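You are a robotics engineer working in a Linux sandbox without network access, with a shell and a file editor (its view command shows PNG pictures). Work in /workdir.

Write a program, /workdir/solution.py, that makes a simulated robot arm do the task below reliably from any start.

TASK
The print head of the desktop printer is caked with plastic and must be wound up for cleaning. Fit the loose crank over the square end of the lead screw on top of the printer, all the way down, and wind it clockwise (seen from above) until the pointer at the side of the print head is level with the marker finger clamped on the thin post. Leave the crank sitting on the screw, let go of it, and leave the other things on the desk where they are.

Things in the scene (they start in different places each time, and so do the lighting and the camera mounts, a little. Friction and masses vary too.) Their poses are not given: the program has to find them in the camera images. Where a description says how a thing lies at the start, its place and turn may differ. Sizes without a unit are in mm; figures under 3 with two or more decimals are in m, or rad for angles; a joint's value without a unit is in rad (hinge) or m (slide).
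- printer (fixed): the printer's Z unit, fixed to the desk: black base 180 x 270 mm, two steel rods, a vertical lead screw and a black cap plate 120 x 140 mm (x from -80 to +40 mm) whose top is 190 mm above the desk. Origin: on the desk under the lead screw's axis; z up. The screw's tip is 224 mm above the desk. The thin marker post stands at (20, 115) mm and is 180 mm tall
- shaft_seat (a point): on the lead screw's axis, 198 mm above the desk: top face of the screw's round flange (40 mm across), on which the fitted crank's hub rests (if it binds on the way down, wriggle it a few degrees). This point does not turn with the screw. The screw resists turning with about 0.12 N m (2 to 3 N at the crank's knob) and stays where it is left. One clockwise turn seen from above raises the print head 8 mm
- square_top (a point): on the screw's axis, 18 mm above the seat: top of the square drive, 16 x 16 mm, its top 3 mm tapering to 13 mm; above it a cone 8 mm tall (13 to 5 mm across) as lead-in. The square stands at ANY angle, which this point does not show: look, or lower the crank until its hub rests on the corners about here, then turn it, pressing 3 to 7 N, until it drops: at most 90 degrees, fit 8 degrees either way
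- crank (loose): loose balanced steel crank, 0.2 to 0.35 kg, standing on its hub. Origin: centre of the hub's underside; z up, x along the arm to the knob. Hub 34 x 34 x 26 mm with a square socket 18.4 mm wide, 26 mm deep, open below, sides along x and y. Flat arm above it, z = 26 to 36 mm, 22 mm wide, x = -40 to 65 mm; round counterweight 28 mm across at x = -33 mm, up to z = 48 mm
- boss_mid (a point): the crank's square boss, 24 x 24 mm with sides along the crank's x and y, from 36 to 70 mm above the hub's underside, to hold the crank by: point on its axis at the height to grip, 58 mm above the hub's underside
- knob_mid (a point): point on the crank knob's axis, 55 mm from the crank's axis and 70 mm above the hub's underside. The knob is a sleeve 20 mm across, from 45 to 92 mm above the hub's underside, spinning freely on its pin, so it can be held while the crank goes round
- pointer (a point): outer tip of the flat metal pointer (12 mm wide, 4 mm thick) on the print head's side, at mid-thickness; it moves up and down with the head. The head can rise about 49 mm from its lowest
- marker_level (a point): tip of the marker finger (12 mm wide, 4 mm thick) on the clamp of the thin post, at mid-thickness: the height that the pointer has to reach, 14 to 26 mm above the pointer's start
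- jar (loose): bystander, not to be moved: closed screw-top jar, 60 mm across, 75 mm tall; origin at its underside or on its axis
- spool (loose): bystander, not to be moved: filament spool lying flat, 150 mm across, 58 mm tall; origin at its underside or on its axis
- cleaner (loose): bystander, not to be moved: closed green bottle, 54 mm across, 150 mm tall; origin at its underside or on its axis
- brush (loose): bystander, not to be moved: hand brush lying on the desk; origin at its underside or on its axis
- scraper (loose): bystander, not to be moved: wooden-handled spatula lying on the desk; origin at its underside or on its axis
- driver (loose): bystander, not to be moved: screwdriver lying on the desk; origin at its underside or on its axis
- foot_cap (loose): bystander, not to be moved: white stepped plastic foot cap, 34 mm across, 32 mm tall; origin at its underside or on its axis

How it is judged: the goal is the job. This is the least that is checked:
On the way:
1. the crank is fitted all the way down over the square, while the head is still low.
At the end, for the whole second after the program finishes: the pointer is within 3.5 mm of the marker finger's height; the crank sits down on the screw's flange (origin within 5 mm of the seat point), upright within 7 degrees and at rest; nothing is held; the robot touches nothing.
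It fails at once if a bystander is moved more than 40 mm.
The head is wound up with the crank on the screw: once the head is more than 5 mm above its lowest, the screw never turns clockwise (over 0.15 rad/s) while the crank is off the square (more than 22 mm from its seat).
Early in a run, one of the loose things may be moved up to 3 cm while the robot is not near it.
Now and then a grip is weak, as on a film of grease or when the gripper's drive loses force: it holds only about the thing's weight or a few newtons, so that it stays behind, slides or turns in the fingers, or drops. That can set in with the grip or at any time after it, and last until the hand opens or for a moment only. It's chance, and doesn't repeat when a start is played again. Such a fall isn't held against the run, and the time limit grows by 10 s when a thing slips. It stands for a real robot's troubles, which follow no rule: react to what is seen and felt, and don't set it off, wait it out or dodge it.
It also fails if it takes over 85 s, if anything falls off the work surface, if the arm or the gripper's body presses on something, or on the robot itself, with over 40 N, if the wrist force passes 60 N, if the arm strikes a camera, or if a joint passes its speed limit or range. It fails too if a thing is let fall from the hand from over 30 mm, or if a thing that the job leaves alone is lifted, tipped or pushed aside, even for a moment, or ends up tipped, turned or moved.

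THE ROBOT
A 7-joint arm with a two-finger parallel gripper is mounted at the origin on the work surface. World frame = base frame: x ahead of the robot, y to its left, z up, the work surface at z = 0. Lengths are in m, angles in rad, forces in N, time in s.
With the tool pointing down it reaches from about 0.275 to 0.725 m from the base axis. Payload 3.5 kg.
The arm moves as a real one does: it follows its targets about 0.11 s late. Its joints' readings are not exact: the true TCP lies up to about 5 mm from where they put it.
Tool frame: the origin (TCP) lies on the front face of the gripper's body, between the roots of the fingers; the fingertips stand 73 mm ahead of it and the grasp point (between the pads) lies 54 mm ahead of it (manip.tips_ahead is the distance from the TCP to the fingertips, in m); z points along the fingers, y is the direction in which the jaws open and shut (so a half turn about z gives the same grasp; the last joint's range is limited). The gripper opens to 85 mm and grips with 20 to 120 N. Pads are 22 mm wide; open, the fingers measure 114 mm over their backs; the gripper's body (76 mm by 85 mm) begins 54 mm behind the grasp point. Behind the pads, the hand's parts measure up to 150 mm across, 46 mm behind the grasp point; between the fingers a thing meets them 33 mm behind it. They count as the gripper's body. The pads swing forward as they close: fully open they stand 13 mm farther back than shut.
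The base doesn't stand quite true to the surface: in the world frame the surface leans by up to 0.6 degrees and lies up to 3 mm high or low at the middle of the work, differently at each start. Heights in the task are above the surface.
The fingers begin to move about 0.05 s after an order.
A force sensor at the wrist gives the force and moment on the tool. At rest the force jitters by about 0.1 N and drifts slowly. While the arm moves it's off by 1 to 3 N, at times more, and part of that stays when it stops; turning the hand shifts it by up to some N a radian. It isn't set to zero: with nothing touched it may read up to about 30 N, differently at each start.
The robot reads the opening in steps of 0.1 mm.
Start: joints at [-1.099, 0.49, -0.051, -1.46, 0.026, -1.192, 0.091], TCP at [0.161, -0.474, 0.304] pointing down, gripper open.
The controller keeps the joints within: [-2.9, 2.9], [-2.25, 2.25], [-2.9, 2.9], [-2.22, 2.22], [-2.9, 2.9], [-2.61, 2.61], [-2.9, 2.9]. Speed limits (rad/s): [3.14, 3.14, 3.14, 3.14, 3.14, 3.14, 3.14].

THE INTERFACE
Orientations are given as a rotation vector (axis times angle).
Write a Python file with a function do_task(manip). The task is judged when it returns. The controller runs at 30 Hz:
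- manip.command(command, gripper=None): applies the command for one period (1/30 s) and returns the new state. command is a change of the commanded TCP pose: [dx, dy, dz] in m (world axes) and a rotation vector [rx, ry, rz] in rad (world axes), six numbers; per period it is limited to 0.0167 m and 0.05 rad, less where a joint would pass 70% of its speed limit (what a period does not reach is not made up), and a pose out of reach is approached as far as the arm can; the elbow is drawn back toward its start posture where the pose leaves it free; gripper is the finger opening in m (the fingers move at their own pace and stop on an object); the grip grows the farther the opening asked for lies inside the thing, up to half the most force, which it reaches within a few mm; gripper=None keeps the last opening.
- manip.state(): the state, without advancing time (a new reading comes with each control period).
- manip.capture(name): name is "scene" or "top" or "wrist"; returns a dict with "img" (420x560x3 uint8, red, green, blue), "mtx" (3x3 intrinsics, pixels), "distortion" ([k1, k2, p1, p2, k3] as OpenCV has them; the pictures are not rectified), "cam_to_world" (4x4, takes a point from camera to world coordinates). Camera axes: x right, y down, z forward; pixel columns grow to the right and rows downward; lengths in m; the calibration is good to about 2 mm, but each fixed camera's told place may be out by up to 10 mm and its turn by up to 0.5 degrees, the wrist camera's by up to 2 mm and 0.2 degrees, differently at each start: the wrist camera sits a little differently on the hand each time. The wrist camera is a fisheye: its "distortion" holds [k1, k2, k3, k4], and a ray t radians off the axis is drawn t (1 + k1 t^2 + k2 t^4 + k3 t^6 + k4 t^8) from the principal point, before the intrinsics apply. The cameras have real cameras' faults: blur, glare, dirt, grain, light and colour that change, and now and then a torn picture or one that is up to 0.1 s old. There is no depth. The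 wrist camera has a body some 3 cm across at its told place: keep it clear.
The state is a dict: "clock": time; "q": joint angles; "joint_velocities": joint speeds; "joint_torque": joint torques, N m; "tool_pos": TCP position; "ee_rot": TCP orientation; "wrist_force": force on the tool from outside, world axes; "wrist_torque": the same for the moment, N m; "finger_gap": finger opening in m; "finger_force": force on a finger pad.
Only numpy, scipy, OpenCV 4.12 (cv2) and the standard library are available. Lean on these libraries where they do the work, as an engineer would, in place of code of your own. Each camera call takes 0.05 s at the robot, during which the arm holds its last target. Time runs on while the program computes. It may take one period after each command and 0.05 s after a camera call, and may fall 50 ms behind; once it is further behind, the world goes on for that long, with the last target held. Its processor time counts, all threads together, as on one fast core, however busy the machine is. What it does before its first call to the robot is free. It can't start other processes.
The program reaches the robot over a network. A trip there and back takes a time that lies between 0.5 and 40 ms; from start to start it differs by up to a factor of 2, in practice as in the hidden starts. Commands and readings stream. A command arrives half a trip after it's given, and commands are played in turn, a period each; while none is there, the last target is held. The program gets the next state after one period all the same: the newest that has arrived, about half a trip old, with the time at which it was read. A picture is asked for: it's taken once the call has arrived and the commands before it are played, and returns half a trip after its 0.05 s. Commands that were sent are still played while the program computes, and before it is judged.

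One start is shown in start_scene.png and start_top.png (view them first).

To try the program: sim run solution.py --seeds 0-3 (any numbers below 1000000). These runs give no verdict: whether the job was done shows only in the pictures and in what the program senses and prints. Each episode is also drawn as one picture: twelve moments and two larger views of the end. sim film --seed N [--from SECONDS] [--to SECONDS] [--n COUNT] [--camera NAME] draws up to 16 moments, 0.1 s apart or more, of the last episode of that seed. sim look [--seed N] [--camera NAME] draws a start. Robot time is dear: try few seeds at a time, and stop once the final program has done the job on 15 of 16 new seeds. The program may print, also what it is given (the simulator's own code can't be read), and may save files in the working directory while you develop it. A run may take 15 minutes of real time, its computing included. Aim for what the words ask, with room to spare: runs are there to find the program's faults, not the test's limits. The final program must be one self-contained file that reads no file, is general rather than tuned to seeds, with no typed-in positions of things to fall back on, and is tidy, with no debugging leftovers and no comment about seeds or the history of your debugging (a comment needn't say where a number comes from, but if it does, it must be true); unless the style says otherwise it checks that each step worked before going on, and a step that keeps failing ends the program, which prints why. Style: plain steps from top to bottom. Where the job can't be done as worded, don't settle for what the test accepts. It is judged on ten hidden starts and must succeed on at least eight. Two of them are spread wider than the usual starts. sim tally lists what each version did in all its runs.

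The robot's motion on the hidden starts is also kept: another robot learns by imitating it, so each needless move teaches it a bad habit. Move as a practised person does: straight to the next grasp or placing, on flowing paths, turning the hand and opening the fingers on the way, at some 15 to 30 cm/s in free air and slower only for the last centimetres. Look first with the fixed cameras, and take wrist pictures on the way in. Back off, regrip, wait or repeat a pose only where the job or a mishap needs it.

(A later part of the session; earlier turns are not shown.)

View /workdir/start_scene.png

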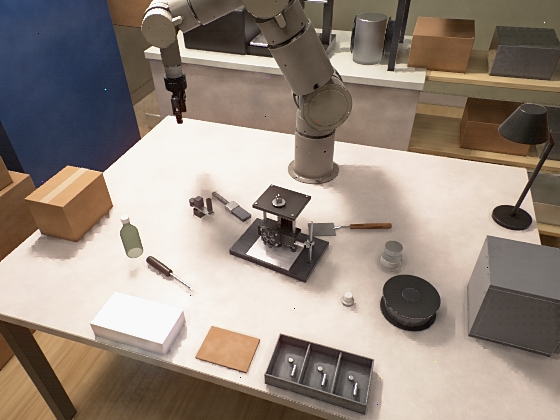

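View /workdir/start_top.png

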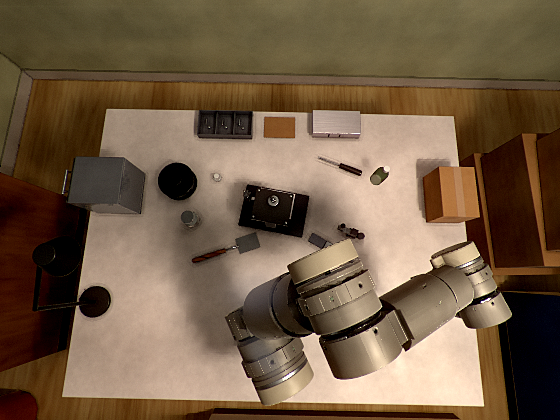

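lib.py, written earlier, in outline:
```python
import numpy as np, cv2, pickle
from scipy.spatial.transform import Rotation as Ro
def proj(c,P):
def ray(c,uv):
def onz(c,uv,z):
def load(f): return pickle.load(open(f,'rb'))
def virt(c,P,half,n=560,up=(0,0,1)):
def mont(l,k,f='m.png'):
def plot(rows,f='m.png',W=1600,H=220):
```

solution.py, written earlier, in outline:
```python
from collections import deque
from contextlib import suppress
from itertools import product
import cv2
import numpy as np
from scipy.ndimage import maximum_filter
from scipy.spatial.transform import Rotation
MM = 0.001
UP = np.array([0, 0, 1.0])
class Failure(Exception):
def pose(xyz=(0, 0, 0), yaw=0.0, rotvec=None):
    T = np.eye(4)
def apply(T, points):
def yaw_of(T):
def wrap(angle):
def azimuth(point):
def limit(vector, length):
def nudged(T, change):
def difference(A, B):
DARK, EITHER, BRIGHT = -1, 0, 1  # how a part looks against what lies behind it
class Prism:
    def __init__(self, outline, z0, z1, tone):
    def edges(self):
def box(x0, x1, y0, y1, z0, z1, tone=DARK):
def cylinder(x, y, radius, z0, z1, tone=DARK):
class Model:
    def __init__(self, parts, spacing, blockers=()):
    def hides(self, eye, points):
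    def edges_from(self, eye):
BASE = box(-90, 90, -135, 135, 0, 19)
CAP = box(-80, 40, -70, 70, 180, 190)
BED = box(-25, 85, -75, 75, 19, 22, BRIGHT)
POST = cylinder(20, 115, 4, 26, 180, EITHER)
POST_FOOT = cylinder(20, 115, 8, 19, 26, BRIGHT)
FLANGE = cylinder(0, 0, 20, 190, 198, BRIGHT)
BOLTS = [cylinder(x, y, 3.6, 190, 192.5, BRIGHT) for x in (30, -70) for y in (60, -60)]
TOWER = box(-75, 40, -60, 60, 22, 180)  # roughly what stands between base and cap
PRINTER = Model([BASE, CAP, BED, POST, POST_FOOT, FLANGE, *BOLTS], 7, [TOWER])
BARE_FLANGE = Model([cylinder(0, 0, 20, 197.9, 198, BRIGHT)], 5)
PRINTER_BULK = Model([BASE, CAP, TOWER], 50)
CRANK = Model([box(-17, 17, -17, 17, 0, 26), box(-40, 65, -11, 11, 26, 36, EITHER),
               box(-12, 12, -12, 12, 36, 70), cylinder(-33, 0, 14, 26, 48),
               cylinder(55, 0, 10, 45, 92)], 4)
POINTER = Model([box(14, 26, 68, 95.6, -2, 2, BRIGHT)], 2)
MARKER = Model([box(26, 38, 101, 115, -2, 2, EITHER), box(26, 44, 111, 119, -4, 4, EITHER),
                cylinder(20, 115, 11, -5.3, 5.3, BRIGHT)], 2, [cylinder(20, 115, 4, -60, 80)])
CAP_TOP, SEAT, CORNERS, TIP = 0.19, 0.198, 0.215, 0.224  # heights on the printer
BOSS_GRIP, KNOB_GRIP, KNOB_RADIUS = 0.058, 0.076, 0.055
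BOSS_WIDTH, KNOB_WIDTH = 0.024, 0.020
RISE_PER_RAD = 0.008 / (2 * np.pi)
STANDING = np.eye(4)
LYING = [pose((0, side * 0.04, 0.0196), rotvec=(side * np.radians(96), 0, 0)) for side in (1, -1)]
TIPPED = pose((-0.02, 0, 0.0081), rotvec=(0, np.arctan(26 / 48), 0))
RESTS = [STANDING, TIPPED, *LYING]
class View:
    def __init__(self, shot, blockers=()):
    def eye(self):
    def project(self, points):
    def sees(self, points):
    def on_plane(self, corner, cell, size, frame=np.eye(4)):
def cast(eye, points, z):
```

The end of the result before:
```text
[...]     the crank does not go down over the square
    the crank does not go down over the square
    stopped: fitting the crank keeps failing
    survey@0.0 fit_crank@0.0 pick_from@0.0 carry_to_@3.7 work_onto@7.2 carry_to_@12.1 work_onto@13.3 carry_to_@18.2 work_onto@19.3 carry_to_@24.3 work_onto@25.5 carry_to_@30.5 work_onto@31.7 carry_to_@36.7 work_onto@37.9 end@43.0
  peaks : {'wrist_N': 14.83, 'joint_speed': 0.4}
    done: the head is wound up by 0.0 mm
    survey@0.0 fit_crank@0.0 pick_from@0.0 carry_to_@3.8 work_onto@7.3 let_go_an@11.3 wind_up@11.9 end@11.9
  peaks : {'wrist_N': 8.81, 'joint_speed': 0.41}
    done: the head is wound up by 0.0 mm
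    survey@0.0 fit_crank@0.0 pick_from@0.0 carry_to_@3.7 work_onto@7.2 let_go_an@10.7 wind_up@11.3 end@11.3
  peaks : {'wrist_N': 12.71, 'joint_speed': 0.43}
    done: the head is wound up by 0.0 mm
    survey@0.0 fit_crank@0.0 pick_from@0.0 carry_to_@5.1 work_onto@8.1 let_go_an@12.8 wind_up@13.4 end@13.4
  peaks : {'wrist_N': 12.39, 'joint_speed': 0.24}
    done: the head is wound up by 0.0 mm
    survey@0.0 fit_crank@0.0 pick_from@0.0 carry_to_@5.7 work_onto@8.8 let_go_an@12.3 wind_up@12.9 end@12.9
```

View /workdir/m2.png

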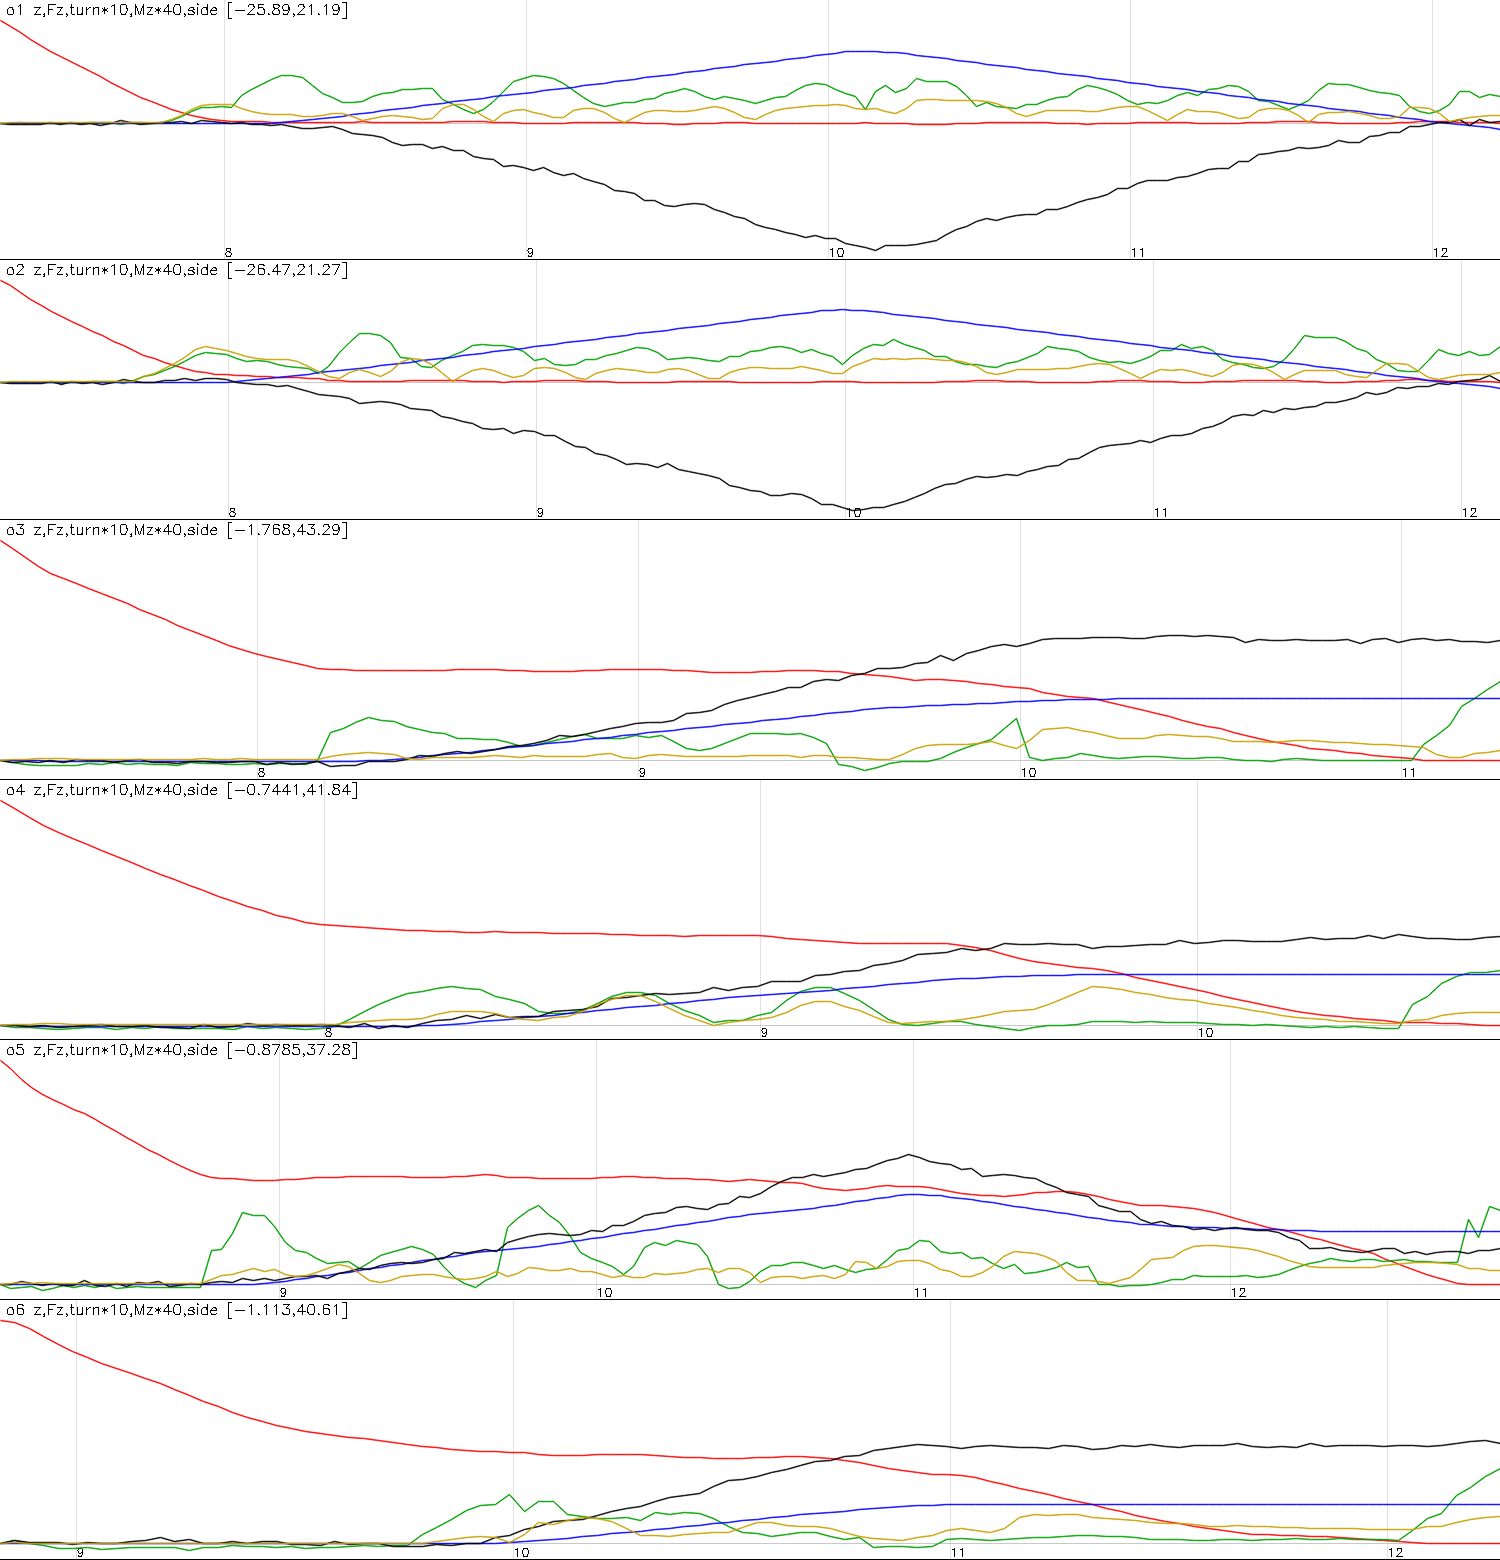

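```bash
cd /workdir && cat > t12.py <<'E'
from lib import *
from solution import *
import sys
H=lambda s:pose(s['tool_pos'],rotvec=s['ee_rot'])@pose([0,0,.054])
P_=[];ims=[]
for f in sys.argv[1:]:
    d=load(f);M=d['marks'];nm=[m[0] for m in M];i=nm.index('work_onto_square')
    mount=np.linalg.inv(H(d['log'][0][0]))@d['caps'][0]['cam_to_world']
    k=max(x[0] for x in d['fits'] if d['caps'][x[0]]['clock']<M[i][1]);B=lambda n:max((x for x in d['fits'] if x[0]==k and x[1]==n),key=lambda x:x[3])[2]
    held=np.linalg.inv(d['caps'][k]['cam_to_world']@np.linalg.inv(mount))@B('crank');P=B('printer');print(f,'held',held[:3,3]*1e3,held[:3,2],'P tilt',P[:3,2],'mount',mount[:3,3]*1e3)
    ims.append(overlay(d['caps'][k],[(CRANK,B('crank')),(PRINTER,P)],apply(B('crank'),[0,0,.02]),70,700))
    L=d['log'][M[i][2]:M[i+1][2]];t=np.array([l[0]['clock'] for l in L]);hub=np.array([apply(H(l[0]),held[:3,3])-apply(P,SEAT*UP) for l in L])*1e3
    yaw=np.unwrap([yaw_of(H(l[0])) for l in L]);T=np.array([l[0]['wrist_torque'] for l in L]);T-=T[0];F=np.array([l[0]['wrist_force'] for l in L]);F-=F[0]
    print('plateau',np.median(hub[:,2]))
    P_+=[(f+' x,y,z-17,turn',t,np.c_[hub[:,:2],np.clip(hub[:,2]-17,-4,4),yaw[0]-yaw]),('sx,sy,Fz',t,np.c_[-T[:,1]*4,T[:,0]*4,F[:,2]])]
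plot(P_,'m2.png',1500,280);mont(ims,2)
E
python3 t12.py data/ro1.pkl data/ro5.pkl
```

View /workdir/m2.png

View /workdir/m.png

```text
data/ro1.pkl held [ 1.2055 -0.0739 55.8864] [ 0.0269  0.0092 -0.9996] P tilt [-0.0044  0.0059  1.    ] mount [  79.7117  -22.429  -123.2125]
plateau 16.50571199391765
data/ro5.pkl held [-1.1395  2.2937 61.4562] [-0.0011  0.0163 -0.9999] P tilt [-0.0081  0.0011  1.    ] mount [  79.7354  -22.4695 -123.1931]
plateau 19.227252892520337
```

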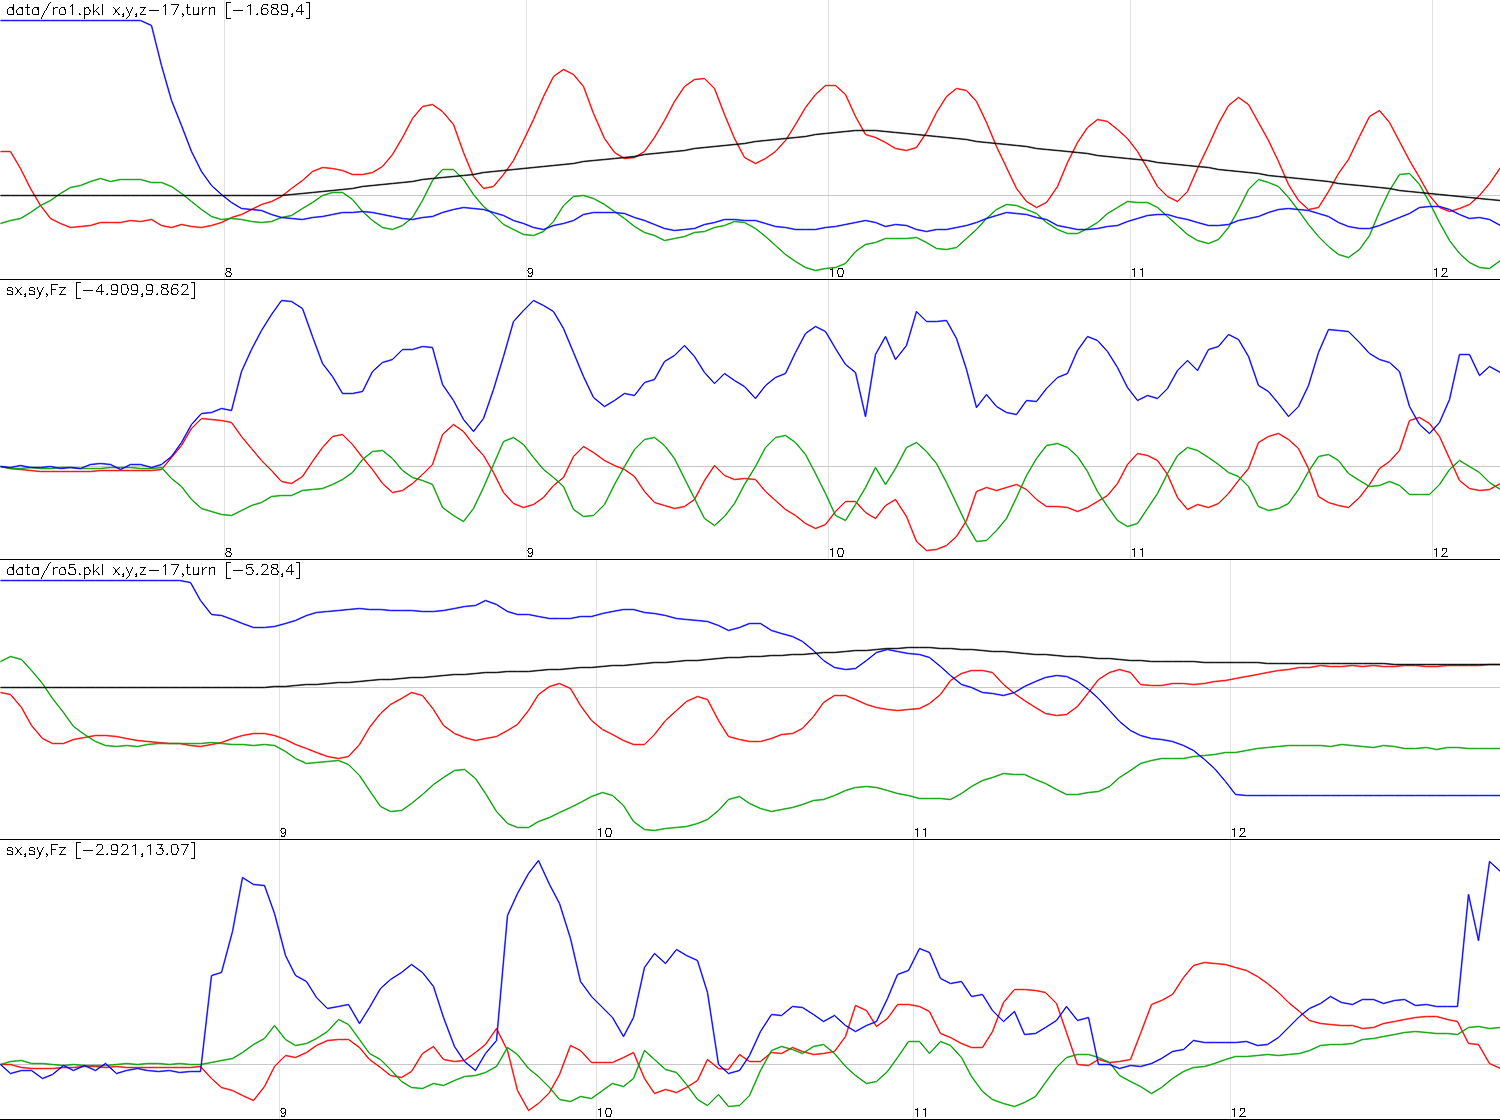

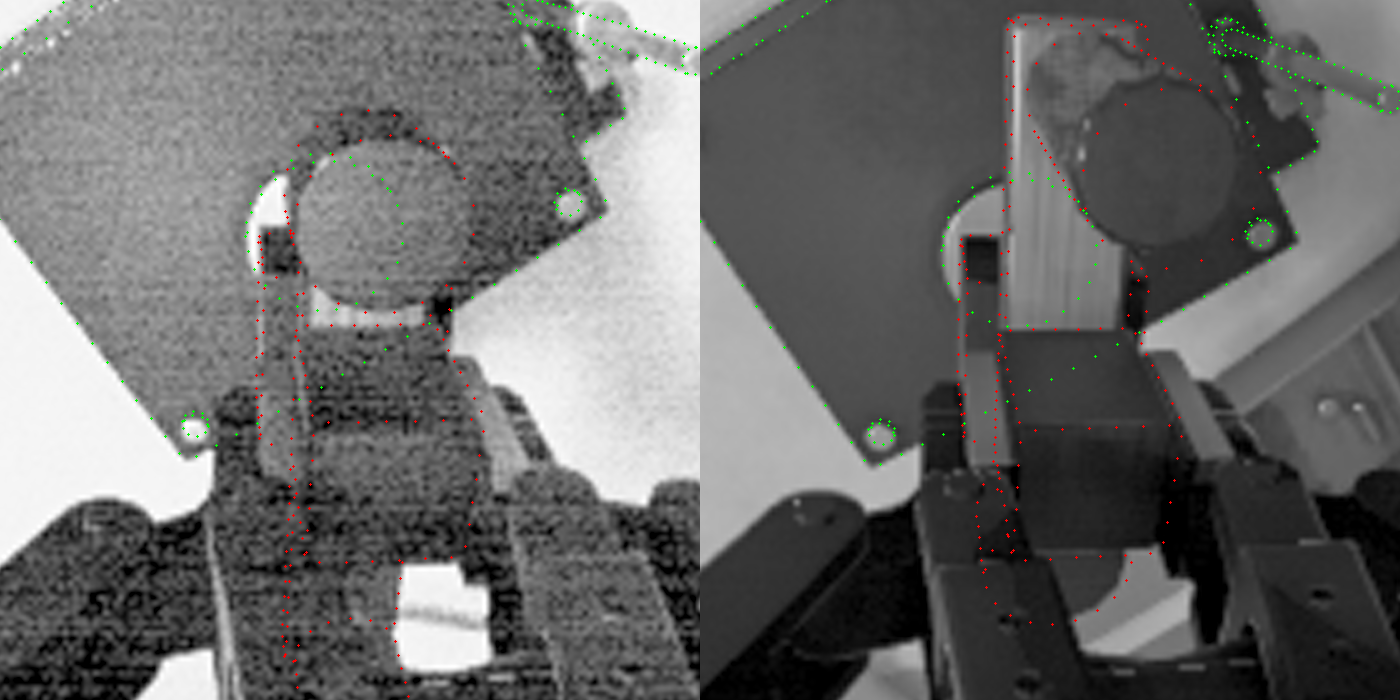

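```bash
cd /workdir && cat > trial.py <<'E'
import os
V=eval(os.environ.get('V','{}')) if False else VARIANT
def work(arm, printer, held):
    start_yaw, direction = arm.target[3], -1
    pressed, circled, wriggled, touched, highest_rest = 0, 0, 0, False, 0
    owed=None
    for n in range(round(6.5 / DT)):
        hub = apply(arm.hand, held[:3, 3])
        height = apply(np.linalg.inv(printer), hub)[2] - SEAT
        turned = start_yaw - arm.target[3]
        push = arm.force[2]
        sunk = highest_rest - height
        on_square = height < 0.011 or sunk > 0.007
        on_corners = height < 0.022 and not on_square
        pressed = pressed + 1 if push > (7.5 if on_square else 3.5) else 0
        if height<.009: return f'ok {n*DT:.1f}s turned {turned:.2f} dir {direction} owed {owed is not None}'
        press, turn, sway = (11 if on_square else 5), 0, 0
        if on_corners and (pressed > 1 or highest_rest):
            nearness = np.interp(sunk, (0.001, 0.0024), (0, 1))
            press += 3 * nearness
            turn = direction * (0.8 - 0.55 * nearness) * np.clip(push / 3, 0.4, 1)
            highest_rest = max(height, highest_rest - V.get('leak',0) * abs(turn) * DT)
            if V.get('dither'):
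                before, circled = circled, circled + (1 - nearness) * DT
                sway = (spiral(circled) - spiral(before)) / DT
        if turned > V.get('rev',1.5): direction = 1
        if turned < -0.2: break
        sideways = np.array([-arm.load[4], arm.load[3]]) / SENSOR_TO_HUB
        if V.get('over') and owed is None and abs(turned)<.1 and np.linalg.norm(sideways)>max(1.5,.5*push):
            owed=V['over']*sideways/np.linalg.norm(sideways)
        if owed is not None:
            part=limit(owed,.012*DT);owed=owed-part;sway=sway+part/DT
        sideways -= limit(sideways, 0.5 + 0.5 * abs(turned))
        touched |= sideways.any() or height < 0.02
        aside = 0.0013 * sideways if touched else 3 * (apply(printer, TIP * UP) - hub)[:2]
        fastest = MM * np.interp(height / MM, (2, 6, 13, 16, 20, 26), (7, 18, 18, 11, 11, 30))
        sink = 0.0008 * (press - push) + fastest * np.clip(1 - push / (press - 1.5), 0, 1)
        arm.step([*limit(aside, 0.012) + sway, -min(sink, fastest), turn, 0])
    return f'FAIL turned {turned:.2f}'
def do_task(manip):
    arm=Arm(manip);printer,crank=survey(manip,[STANDING]);held=pick_from_desk(arm,printer,crank)
    printer,held=carry_to_screw(arm,printer,held);yaw=arm.target[3];print(held[:3,3]*1e3)
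    for ex,ey,dy in TRIALS:
        if arm.state['clock']>76: break
        h=pose([ex*MM,ey*MM,0])@held;hub=apply(printer,(TIP+.004)*UP)
        arm.rise_to(hub[2]+held[2,3],speed=.08,near=.003)
        arm.move(hub-hand_pose(hub,yaw+dy)[:3,:3]@h[:3,3],yaw+dy);arm.wait(.2);arm.tare()
        print(ex,ey,dy,work(arm,printer,h))
E
cat > trial.sh <<'E'
(cat solution.py; echo "VARIANT=$2"; echo "TRIALS=$3"; cat trial.py) > trialrun.py; sim run trialrun.py --seeds $1 | grep -v -e drawn -e printed -e '^1 run' | sed 's/(forces.*limit)//'
E
T="[(3,0,0),(0,0,0),(3,0,-.4),(0,0,-.4),(6,0,-.4),(3,2.5,-.4),(3,-2.5,-.4),(1,0,-.8),(5,0,-.8),(0,0,-1.2)]"
bash trial.sh 506 "{}" "$T"; bash trial.sh 506 "dict(over=.0018,rev=1.8)" "$T"
```

```text
seed 506: ran (52.27 s, 0.22 s of it while the program computed)
  peaks : {'wrist_N': 13.46, 'joint_speed': 0.42}
    [ 1.99266958 -0.29285216 56.18212279]
    3 0 0 ok 2.6s turned 1.02 dir -1 owed False
    0 0 0 FAIL turned -0.21
    3 0 -0.4 ok 2.0s turned 0.56 dir -1 owed False
    0 0 -0.4 FAIL turned -0.21
    6 0 -0.4 ok 2.2s turned 0.74 dir -1 owed False
    3 2.5 -0.4 ok 2.0s turned 0.59 dir -1 owed False
    3 -2.5 -0.4 FAIL turned -0.21
    1 0 -0.8 ok 1.7s turned 0.24 dir -1 owed False
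    5 0 -0.8 ok 1.7s turned 0.32 dir -1 owed False
    0 0 -1.2 FAIL turned -0.21
seed 506: ran (55.66 s, 0.24 s of it while the program computed)
  peaks : {'wrist_N': 13.52, 'joint_speed': 0.42}
    [ 1.7418079  -0.32185161 55.13437294]
    3 0 0 ok 2.6s turned 1.05 dir -1 owed False
    0 0 0 FAIL turned -0.21
    3 0 -0.4 ok 2.0s turned 0.59 dir -1 owed False
    0 0 -0.4 FAIL turned -0.21
    6 0 -0.4 ok 2.3s turned 0.70 dir -1 owed False
    3 2.5 -0.4 ok 2.0s turned 0.59 dir -1 owed False
    3 -2.5 -0.4 FAIL turned -0.21
    1 0 -0.8 ok 1.9s turned 0.48 dir -1 owed False
    5 0 -0.8 ok 1.5s turned 0.19 dir -1 owed True
    0 0 -1.2 FAIL turned -0.20
```

```bash
cd /workdir && sed -i "s|^        sideways -= limit(sideways, 0.5 + 0.5 \* abs(turned))|        if V.get('log') and n%3==0 and height<.022 and direction<0: print(n,np.round((np.linalg.inv(arm.hand)[:3,:3]@(hub-apply(printer,TIP*UP)))[:2]*1e3,1),round(height*1e3,1),round(turned,2),np.round((arm.hand[:3,:3].T@np.r_[sideways,0])[:2],1),round(push,1),owed is not None)\n&|" trial.py && bash trial.sh 506 "dict(over=.0018,rev=1.8,log=1)" "[(0,0,-.4),(3,-2.5,-.4),(3,0,-.4)]"
```

```text
seed 506: ran (24.69 s, 0.24 s of it while the program computed)
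  peaks : {'wrist_N': 13.63, 'joint_speed': 0.41}
    [ 1.7418079  -0.32185161 55.13437294]
    12 [-0.3  0.6] 21.9 0.0 [0. 0.] 0.0 False
    15 [ 0.  -0.2] 19.2 0.0 [ 0. -0.] -0.1 False
    18 [-0.  -0.3] 17.8 0.0 [-0.6  0. ] 0.5 False
    21 [-0.2 -0.3] 17.0 0.0 [ 0.1 -0.3] 8.5 False
    24 [-0.1 -0.3] 16.8 0.08 [0.4 0.5] 17.0 False
    27 [-0.3  0. ] 16.8 0.16 [-0.1  0.3] 12.6 False
    30 [-0.3  0.3] 17.0 0.24 [-0.6  0.9] 7.1 False
    33 [-0.1  0.2] 17.1 0.32 [-0.8  1. ] 4.8 False
    36 [-0.1  0.3] 17.1 0.4 [-0.7  1. ] 3.6 False
    39 [-0.1  0.5] 17.1 0.48 [-0.5  1. ] 4.3 False
    42 [-0.1  0.8] 17.1 0.56 [-0.3  0.9] 4.6 False
    45 [-0.1  1. ] 17.0 0.64 [-0.3  0.9] 4.8 False
    48 [-0.1  1.1] 17.0 0.72 [-0.3  0.7] 5.1 False
    51 [-0.1  1.1] 17.0 0.8 [-0.3  0.5] 5.2 False
    54 [-0.1  1.2] 16.9 0.88 [-0.4  0.5] 4.7 False
    57 [-0.   1.4] 16.9 0.96 [-0.4  0.4] 5.1 False
    60 [-0.1  1.5] 16.9 1.04 [-0.4  0.3] 5.0 False
    63 [0.1 1.5] 16.9 1.12 [-0.4  0. ] 5.3 False
    66 [0.1 1.6] 16.9 1.2 [-0.5 -0.3] 5.9 False
    69 [0.2 1.6] 16.9 1.28 [-0.6 -0.5] 6.3 False
    72 [0.2 1.7] 16.9 1.36 [-0.6 -0.6] 5.7 False
    75 [0.3 1.7] 16.9 1.44 [-0.7 -0.6] 5.3 False
    78 [0.4 1.7] 16.9 1.52 [-0.9 -0.8] 5.4 False
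    81 [0.4 1.8] 16.9 1.6 [-1.  -0.9] 5.1 False
    84 [0.4 1.9] 16.9 1.68 [-1.2 -0.9] 5.8 False
    87 [0.5 1.9] 16.9 1.76 [-1.4 -1. ] 5.4 False
    0 0 -0.4 FAIL turned -0.21
    12 [ 0.2 -0.3] 21.7 0.0 [ 0. -0.] -0.3 False
    15 [ 0.3 -0.5] 19.2 0.0 [-0.  0.] 0.2 False
    18 [ 0.2 -0.4] 17.8 0.0 [-0.   0.1] 0.3 False
    21 [ 0.1 -0.3] 16.9 0.0 [ 0.8 -0.4] 4.9 False
    24 [-0.  -0.2] 16.6 0.05 [ 2.1 -1.5] 12.4 False
    27 [-0.1 -0.3] 16.5 0.13 [-0.7  0.6] 14.5 False
    30 [-0.3 -0.2] 16.6 0.21 [-1.4 -0.6] 10.2 False
    33 [ 0. -0.] 16.8 0.29 [-1.2 -0.5] 7.2 False
    36 [0.4 0.1] 16.9 0.37 [-0.8 -0.7] 5.7 False
    39 [0.6 0.2] 16.9 0.45 [-0.6 -1. ] 4.9 False
    42 [0.9 0.3] 16.8 0.53 [-0.5 -1.4] 5.0 False
    45 [1.  0.4] 16.8 0.61 [-0.5 -1.8] 5.3 False
    48 [1.3 0.5] 16.8 0.69 [-0.3 -2.1] 5.6 False
    51 [1.5 0.5] 16.8 0.77 [-0.2 -2.3] 5.4 False
    54 [1.9 0.5] 16.7 0.85 [ 0.  -2.5] 5.4 False
    57 [2.1 0.5] 16.7 0.93 [ 0.1 -2.5] 5.2 False
    60 [2.4 0.5] 16.8 1.01 [ 0.1 -2.5] 5.3 False
    63 [2.7 0.6] 16.8 1.09 [ 0.2 -2.5] 5.6 False
    66 [3.  0.6] 16.9 1.17 [ 0.1 -2.3] 5.5 False
    69 [3.1 0.6] 16.9 1.25 [-0.3 -2. ] 5.2 False
    72 [3.2 0.6] 16.9 1.33 [-0.6 -1.8] 5.3 False
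    75 [3.3 0.6] 16.9 1.41 [-0.9 -1.7] 5.5 False
    78 [3.4 0.6] 16.9 1.49 [-1.2 -1.6] 4.6 False
    81 [3.5 0.6] 16.9 1.57 [-1.5 -1.6] 5.0 False
    84 [3.6 0.7] 16.8 1.65 [-1.8 -1.6] 5.6 False
    87 [3.7 0.6] 16.9 1.73 [-2.  -1.6] 5.5 False
    3 -2.5 -0.4 FAIL turned -0.21
    12 [ 0.2 -0.3] 21.6 0.0 [0. 0.] 0.2 False
    15 [ 0.3 -0.5] 19.2 0.0 [-0. -0.] 0.1 False
    18 [ 0.2 -0.4] 17.8 0.0 [-0.  0.] -0.1 False
    21 [ 0.1 -0.3] 16.7 0.0 [ 0.1 -0. ] 1.3 False
    24 [-0.3 -0.4] 15.8 0.0 [-0.7 -0.6] 3.1 False
    27 [-0.4 -0.4] 15.3 0.03 [-0.2 -1.2] 8.1 False
    30 [-0.2 -0.5] 15.0 0.11 [-1.4  0.1] 11.4 False
    33 [-0.3 -0.5] 14.8 0.19 [-1.1  0. ] 9.8 False
    36 [-0.3 -0.3] 14.8 0.27 [-0.7 -1.1] 7.0 False
    39 [-0.3 -0.2] 14.7 0.35 [-1.  -1.2] 4.5 False
    42 [-0.2 -0.1] 14.6 0.43 [-0.9 -1.1] 2.8 False
    45 [-0.1  0.1] 14.4 0.49 [-0.6 -1.4] 2.1 False
    48 [-0.   0.1] 13.9 0.54 [-0.1 -1.1] 2.6 False
    51 [ 0.  -0.1] 12.8 0.58 [-0.3 -0.3] 0.3 False
    54 [0.2 0.3] 11.6 0.59 [ 0.1 -1.1] 0.8 False
    57 [0.3 0.7] 10.6 0.59 [ 0.2 -4.9] 1.5 False
    3 0 -0.4 ok 2.0s turned 0.59 dir -1 owed False
```

```bash
cd /workdir && python3 - <<'E'
t=open('trial.py').read()
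t=t.replace("        if V.get('over')","""        if V.get('cue') and turn and .08<turned<V.get('upto',.7) and direction<0 and sunk<.0008:
            f=limit(sideways,1.0);sway=V['cue']*np.array([f[1],-f[0]])
        if V.get('slow') and turn and (circled or turned>V['slow']) and sunk<.0007:
            sp=lambda t:.002*min(t/.25,1)*np.array([np.cos(t*5.2),np.sin(t*5.2)])
            before,circled=circled,circled+DT;sway=(sp(circled)-sp(before))/DT;turn*=.5
        if V.get('over')""").replace("round(6.5 / DT)","round(8 / DT)")
open('trial.py','w').write(t)
E
T="[(3,0,0),(0,0,0),(0,0,-.4),(6,0,-.4),(3,2.5,-.4),(3,-2.5,-.4),(1,0,-.8),(0,0,-1.2),(1,-2,-.2),(3,-2.5,-1),(6,2,-.6),(3,0,-1.2),(3,0,-.6)]"
bash trial.sh 506 "dict(cue=.004,rev=1.75)" "$T"; bash trial.sh 506 "dict(slow=.6,rev=1.75)" "$T"
```

```text
seed 506: ran (60.92 s, 0.23 s of it while the program computed)
  peaks : {'wrist_N': 14.67, 'joint_speed': 0.42}
    [-0.17995245  0.32067679 54.52540862]
    3 0 0 ok 2.6s turned 1.00 dir -1 owed False
    0 0 0 FAIL turned -0.21
    0 0 -0.4 ok 2.5s turned 0.84 dir -1 owed False
    6 0 -0.4 ok 1.9s turned 0.46 dir -1 owed False
    3 2.5 -0.4 ok 2.0s turned 0.55 dir -1 owed False
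    3 -2.5 -0.4 ok 2.2s turned 0.70 dir -1 owed False
    1 0 -0.8 ok 1.9s turned 0.44 dir -1 owed False
    0 0 -1.2 FAIL turned -0.20
    1 -2 -0.2 FAIL turned -0.21
    3 -2.5 -1 ok 1.4s turned 0.03 dir -1 owed False
    6 2 -0.6 ok 1.8s turned 0.40 dir -1 owed False
    3 0 -1.2 ok 1.3s turned 0.00 dir -1 owed False
    3 0 -0.6 ok 1.7s turned 0.28 dir -1 owed False
seed 506: ran (72.03 s, 0.24 s of it while the program computed)
  peaks : {'wrist_N': 20.27, 'joint_speed': 0.43}
    [ 1.7418079  -0.32185161 55.13437294]
    3 0 0 ok 2.9s turned 1.00 dir -1 owed False
    0 0 0 ok 3.2s turned 1.11 dir -1 owed False
    0 0 -0.4 ok 7.9s turned 0.81 dir 1 owed False
    6 0 -0.4 ok 2.2s turned 0.63 dir -1 owed False
    3 2.5 -0.4 ok 2.0s turned 0.59 dir -1 owed False
    3 -2.5 -0.4 FAIL turned 0.37
    1 0 -0.8 ok 1.9s turned 0.44 dir -1 owed False
    0 0 -1.2 ok 4.4s turned 1.66 dir -1 owed False
    1 -2 -0.2 FAIL turned 1.04
    3 -2.5 -1 ok 1.4s turned 0.16 dir -1 owed False
    6 2 -0.6 ok 2.0s turned 0.57 dir -1 owed False
    3 0 -1.2 ok 1.2s turned 0.00 dir -1 owed False
    3 0 -0.6 ok 1.9s turned 0.47 dir -1 owed False
```

```bash
cd /workdir && cp keep/r506.pkl data/ && cat > t13.py <<'E'
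from lib import *
from solution import *
import glob
H=lambda s:pose(s['tool_pos'],rotvec=s['ee_rot'])@pose([0,0,.054]);R=[]
for f in sorted(glob.glob('data/r[0-9]*.pkl')):
    d=load(f);M=d.get('marks',[]);nm=[m[0] for m in M]
    if nm[2:5]!=['pick_from_desk','carry_to_screw','work_onto_square'] or len(nm)<6: continue
    mount=np.linalg.inv(H(d['log'][0][0]))@d['caps'][0]['cam_to_world'];last=lambda t:max(x[0] for x in d['fits'] if d['caps'][x[0]]['clock']<t)
    B=lambda k,n:max((x for x in d['fits'] if x[0]==k and x[1]==n),key=lambda x:x[3])[2]
    nom=np.linalg.inv(H(d['log'][M[3][2]-1][0]))@B(last(M[3][1]),'crank');k=last(M[4][1]);hk=d['caps'][k]['cam_to_world']@np.linalg.inv(mount);held=np.linalg.inv(hk)@B(k,'crank');P=B(k,'printer')
    if held[2,3]<.054 and '506' not in f: continue
    he=H(d['log'][M[5][2]-1][0]);tr=apply(np.linalg.inv(he),apply(P,SEAT*UP));turn=wrap(yaw_of(hk)-yaw_of(he))
    ok=nm[5]=='let_go_and_look'
    print(f[5:-4],'side',int(np.sign(held[0,0])),'nom',np.round(nom[:3,3]*1e3,1),'seen',np.round(held[:3,3]*1e3,1),'pitch %.3f'%held[0,2],'seat',np.round(tr*1e3,1) if ok else None,'turn %.2f'%turn)
    if ok:R.append([*(nom[:3,3]-tr),*(held[:3,3]-tr),turn*MM])
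R=np.array(R)*1e3;print(R.mean(0).round(1),R.std(0).round(1));m=R[:,6]<.4;print(m.sum(),R[m].mean(0).round(1),R[m].std(0).round(1))
E
python3 t13.py
```

```text
r10 side -1 nom [-0.  -0.6 65.4] seen [ 0.3 -0.5 65.8] pitch -0.009 seat [ 1.7  0.4 65.3] turn 0.76
r100 side 1 nom [ 1.  -1.7 65.3] seen [ 0.7  0.3 64.3] pitch 0.015 seat [ 3.   0.5 64.1] turn 1.30
r101 side -1 nom [-2.3 -2.5 61.2] seen [-1.   1.3 59.8] pitch 0.016 seat [ 0.3  0.6 61.5] turn 0.25
r102 side 1 nom [ 0.4  1.2 61.6] seen [ 1.4  0.7 60.7] pitch 0.012 seat [ 2.2  0.9 59.7] turn 0.00
r103 side 1 nom [ 1.  -1.7 65.5] seen [ 0.8  2.2 63.5] pitch 0.015 seat [ 4.   1.9 64.5] turn 1.07
r104 side 1 nom [-1.1 -0.3 63.4] seen [-1.1  0.8 61.4] pitch 0.007 seat [ 0.2  0.7 61.9] turn 1.16
r105 side -1 nom [-0.3 -0.9 63.8] seen [ 0.9  2.1 61.1] pitch -0.002 seat [ 3.2 -0.5 62.8] turn 1.11
r106 side -1 nom [-0.2 -2.1 61.7] seen [ 0.7  0.8 60.3] pitch -0.004 seat [ 2.1 -0.4 60.7] turn 0.80
r107 side 1 nom [ 0.7 -1.1 61.3] seen [ 1.   0.8 61.7] pitch 0.009 seat [ 2.5 -0.1 63.3] turn 0.32
r108 side -1 nom [-4.3 -0.5 61.8] seen [-3.2  0.4 61.2] pitch 0.003 seat [-1.3  1.4 61.2] turn 0.72
r110 side 1 nom [-3.9 -2.3 65.1] seen [-2.1  0.3 64.3] pitch 0.007 seat [-0.9  0.9 65.1] turn 0.33
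r111 side -1 nom [ 1.   0.7 61.7] seen [ 0.8  0.9 59.6] pitch -0.001 seat [ 2.1  0.5 60.7] turn 0.13
r113 side 1 nom [-0.  -2.6 65.2] seen [-0.2  1.2 63.4] pitch 0.018 seat [ 1.4  0.7 63.7] turn 0.21
r114 side -1 nom [ 1.   0.6 61.7] seen [ 0.1  1.1 61.9] pitch 0.020 seat [ 2.2  0.9 62.3] turn 1.12
r115 side 1 nom [ 0.9 -2.5 61.5] seen [ 0.3  0.6 60.6] pitch 0.015 seat [ 2.1  0.3 61. ] turn 0.14
r12 side 1 nom [-1.5 -1.9 61.7] seen [-0.2  0.4 61. ] pitch 0.006 seat [-0.1  0.7 61.1] turn -0.01
r13 side 1 nom [ 0.4  1.7 61.7] seen [-1.   1.7 60.6] pitch 0.010 seat [ 1.9  1.8 57.7] turn 0.00
r15 side -1 nom [ 1.5  0.8 62.3] seen [ 2.2 -0.8 61.5] pitch 0.013 seat [ 3.1 -0.4 59.3] turn 0.81
r2 side -1 nom [-0.7 -0.4 59.3] seen [-1.7  0.9 58.7] pitch -0.003 seat [ 1.3  1.8 57.6] turn 0.58
r302 side 1 nom [ 0.5 -2.9 61.5] seen [ 0.5  1.  59.1] pitch 0.011 seat [ 0.7  2.6 61.8] turn -0.00
r305 side -1 nom [ 1.1 -2.5 61.6] seen [ 0.9  1.2 66. ] pitch -0.006 seat [ 2.2  0.9 68.1] turn 0.26
r306 side -1 nom [-3.6 -1.4 60.1] seen [-3.   1.  59.2] pitch 0.002 seat [-2.8  2.4 60.8] turn -0.01
r405 side 1 nom [-3.5 -1.9 65.7] seen [-2.7  1.1 65.9] pitch 0.016 seat [-1.8  1.4 65.4] turn -0.01
r435 side -1 nom [ 0.7 -1.8 65. ] seen [ 0.5  0.3 64. ] pitch -0.001 seat [ 2.2  0.7 63. ] turn 0.89
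r446 side 1 nom [-1.9 -2.6 65.4] seen [-1.8  0.6 63.3] pitch 0.018 seat [ 0.  -0.7 63.1] turn 0.23
r451 side -1 nom [-3.7 -2.4 65. ] seen [-2.6  0.1 65. ] pitch 0.009 seat [-1.4  1.2 65.4] turn 0.88
r468 side 1 nom [ 0.4  0.9 65.5] seen [-0.2  2.1 64.8] pitch 0.020 seat [ 1.2  1.4 64.6] turn 0.37
r506 side -1 nom [ 0.8 -0.8 59.1] seen [ 1.2 -0.1 55.9] pitch 0.027 seat None turn -0.13
r6 side 1 nom [-1.1 -3.  61.3] seen [ 1.   1.1 59.1] pitch 0.006 seat [ 1.3  1.4 59.9] turn 0.10
[-1.8 -2.1  0.6 -1.5 -0.  -0.3  0.5] [0.8 1.6 1.8 0.8 0.9 1.2 0.4]
16 [-1.5 -2.4  0.3 -1.1  0.  -0.5  0.1] [0.7 1.7 2.2 0.7 0.8 1.3 0.1]
```

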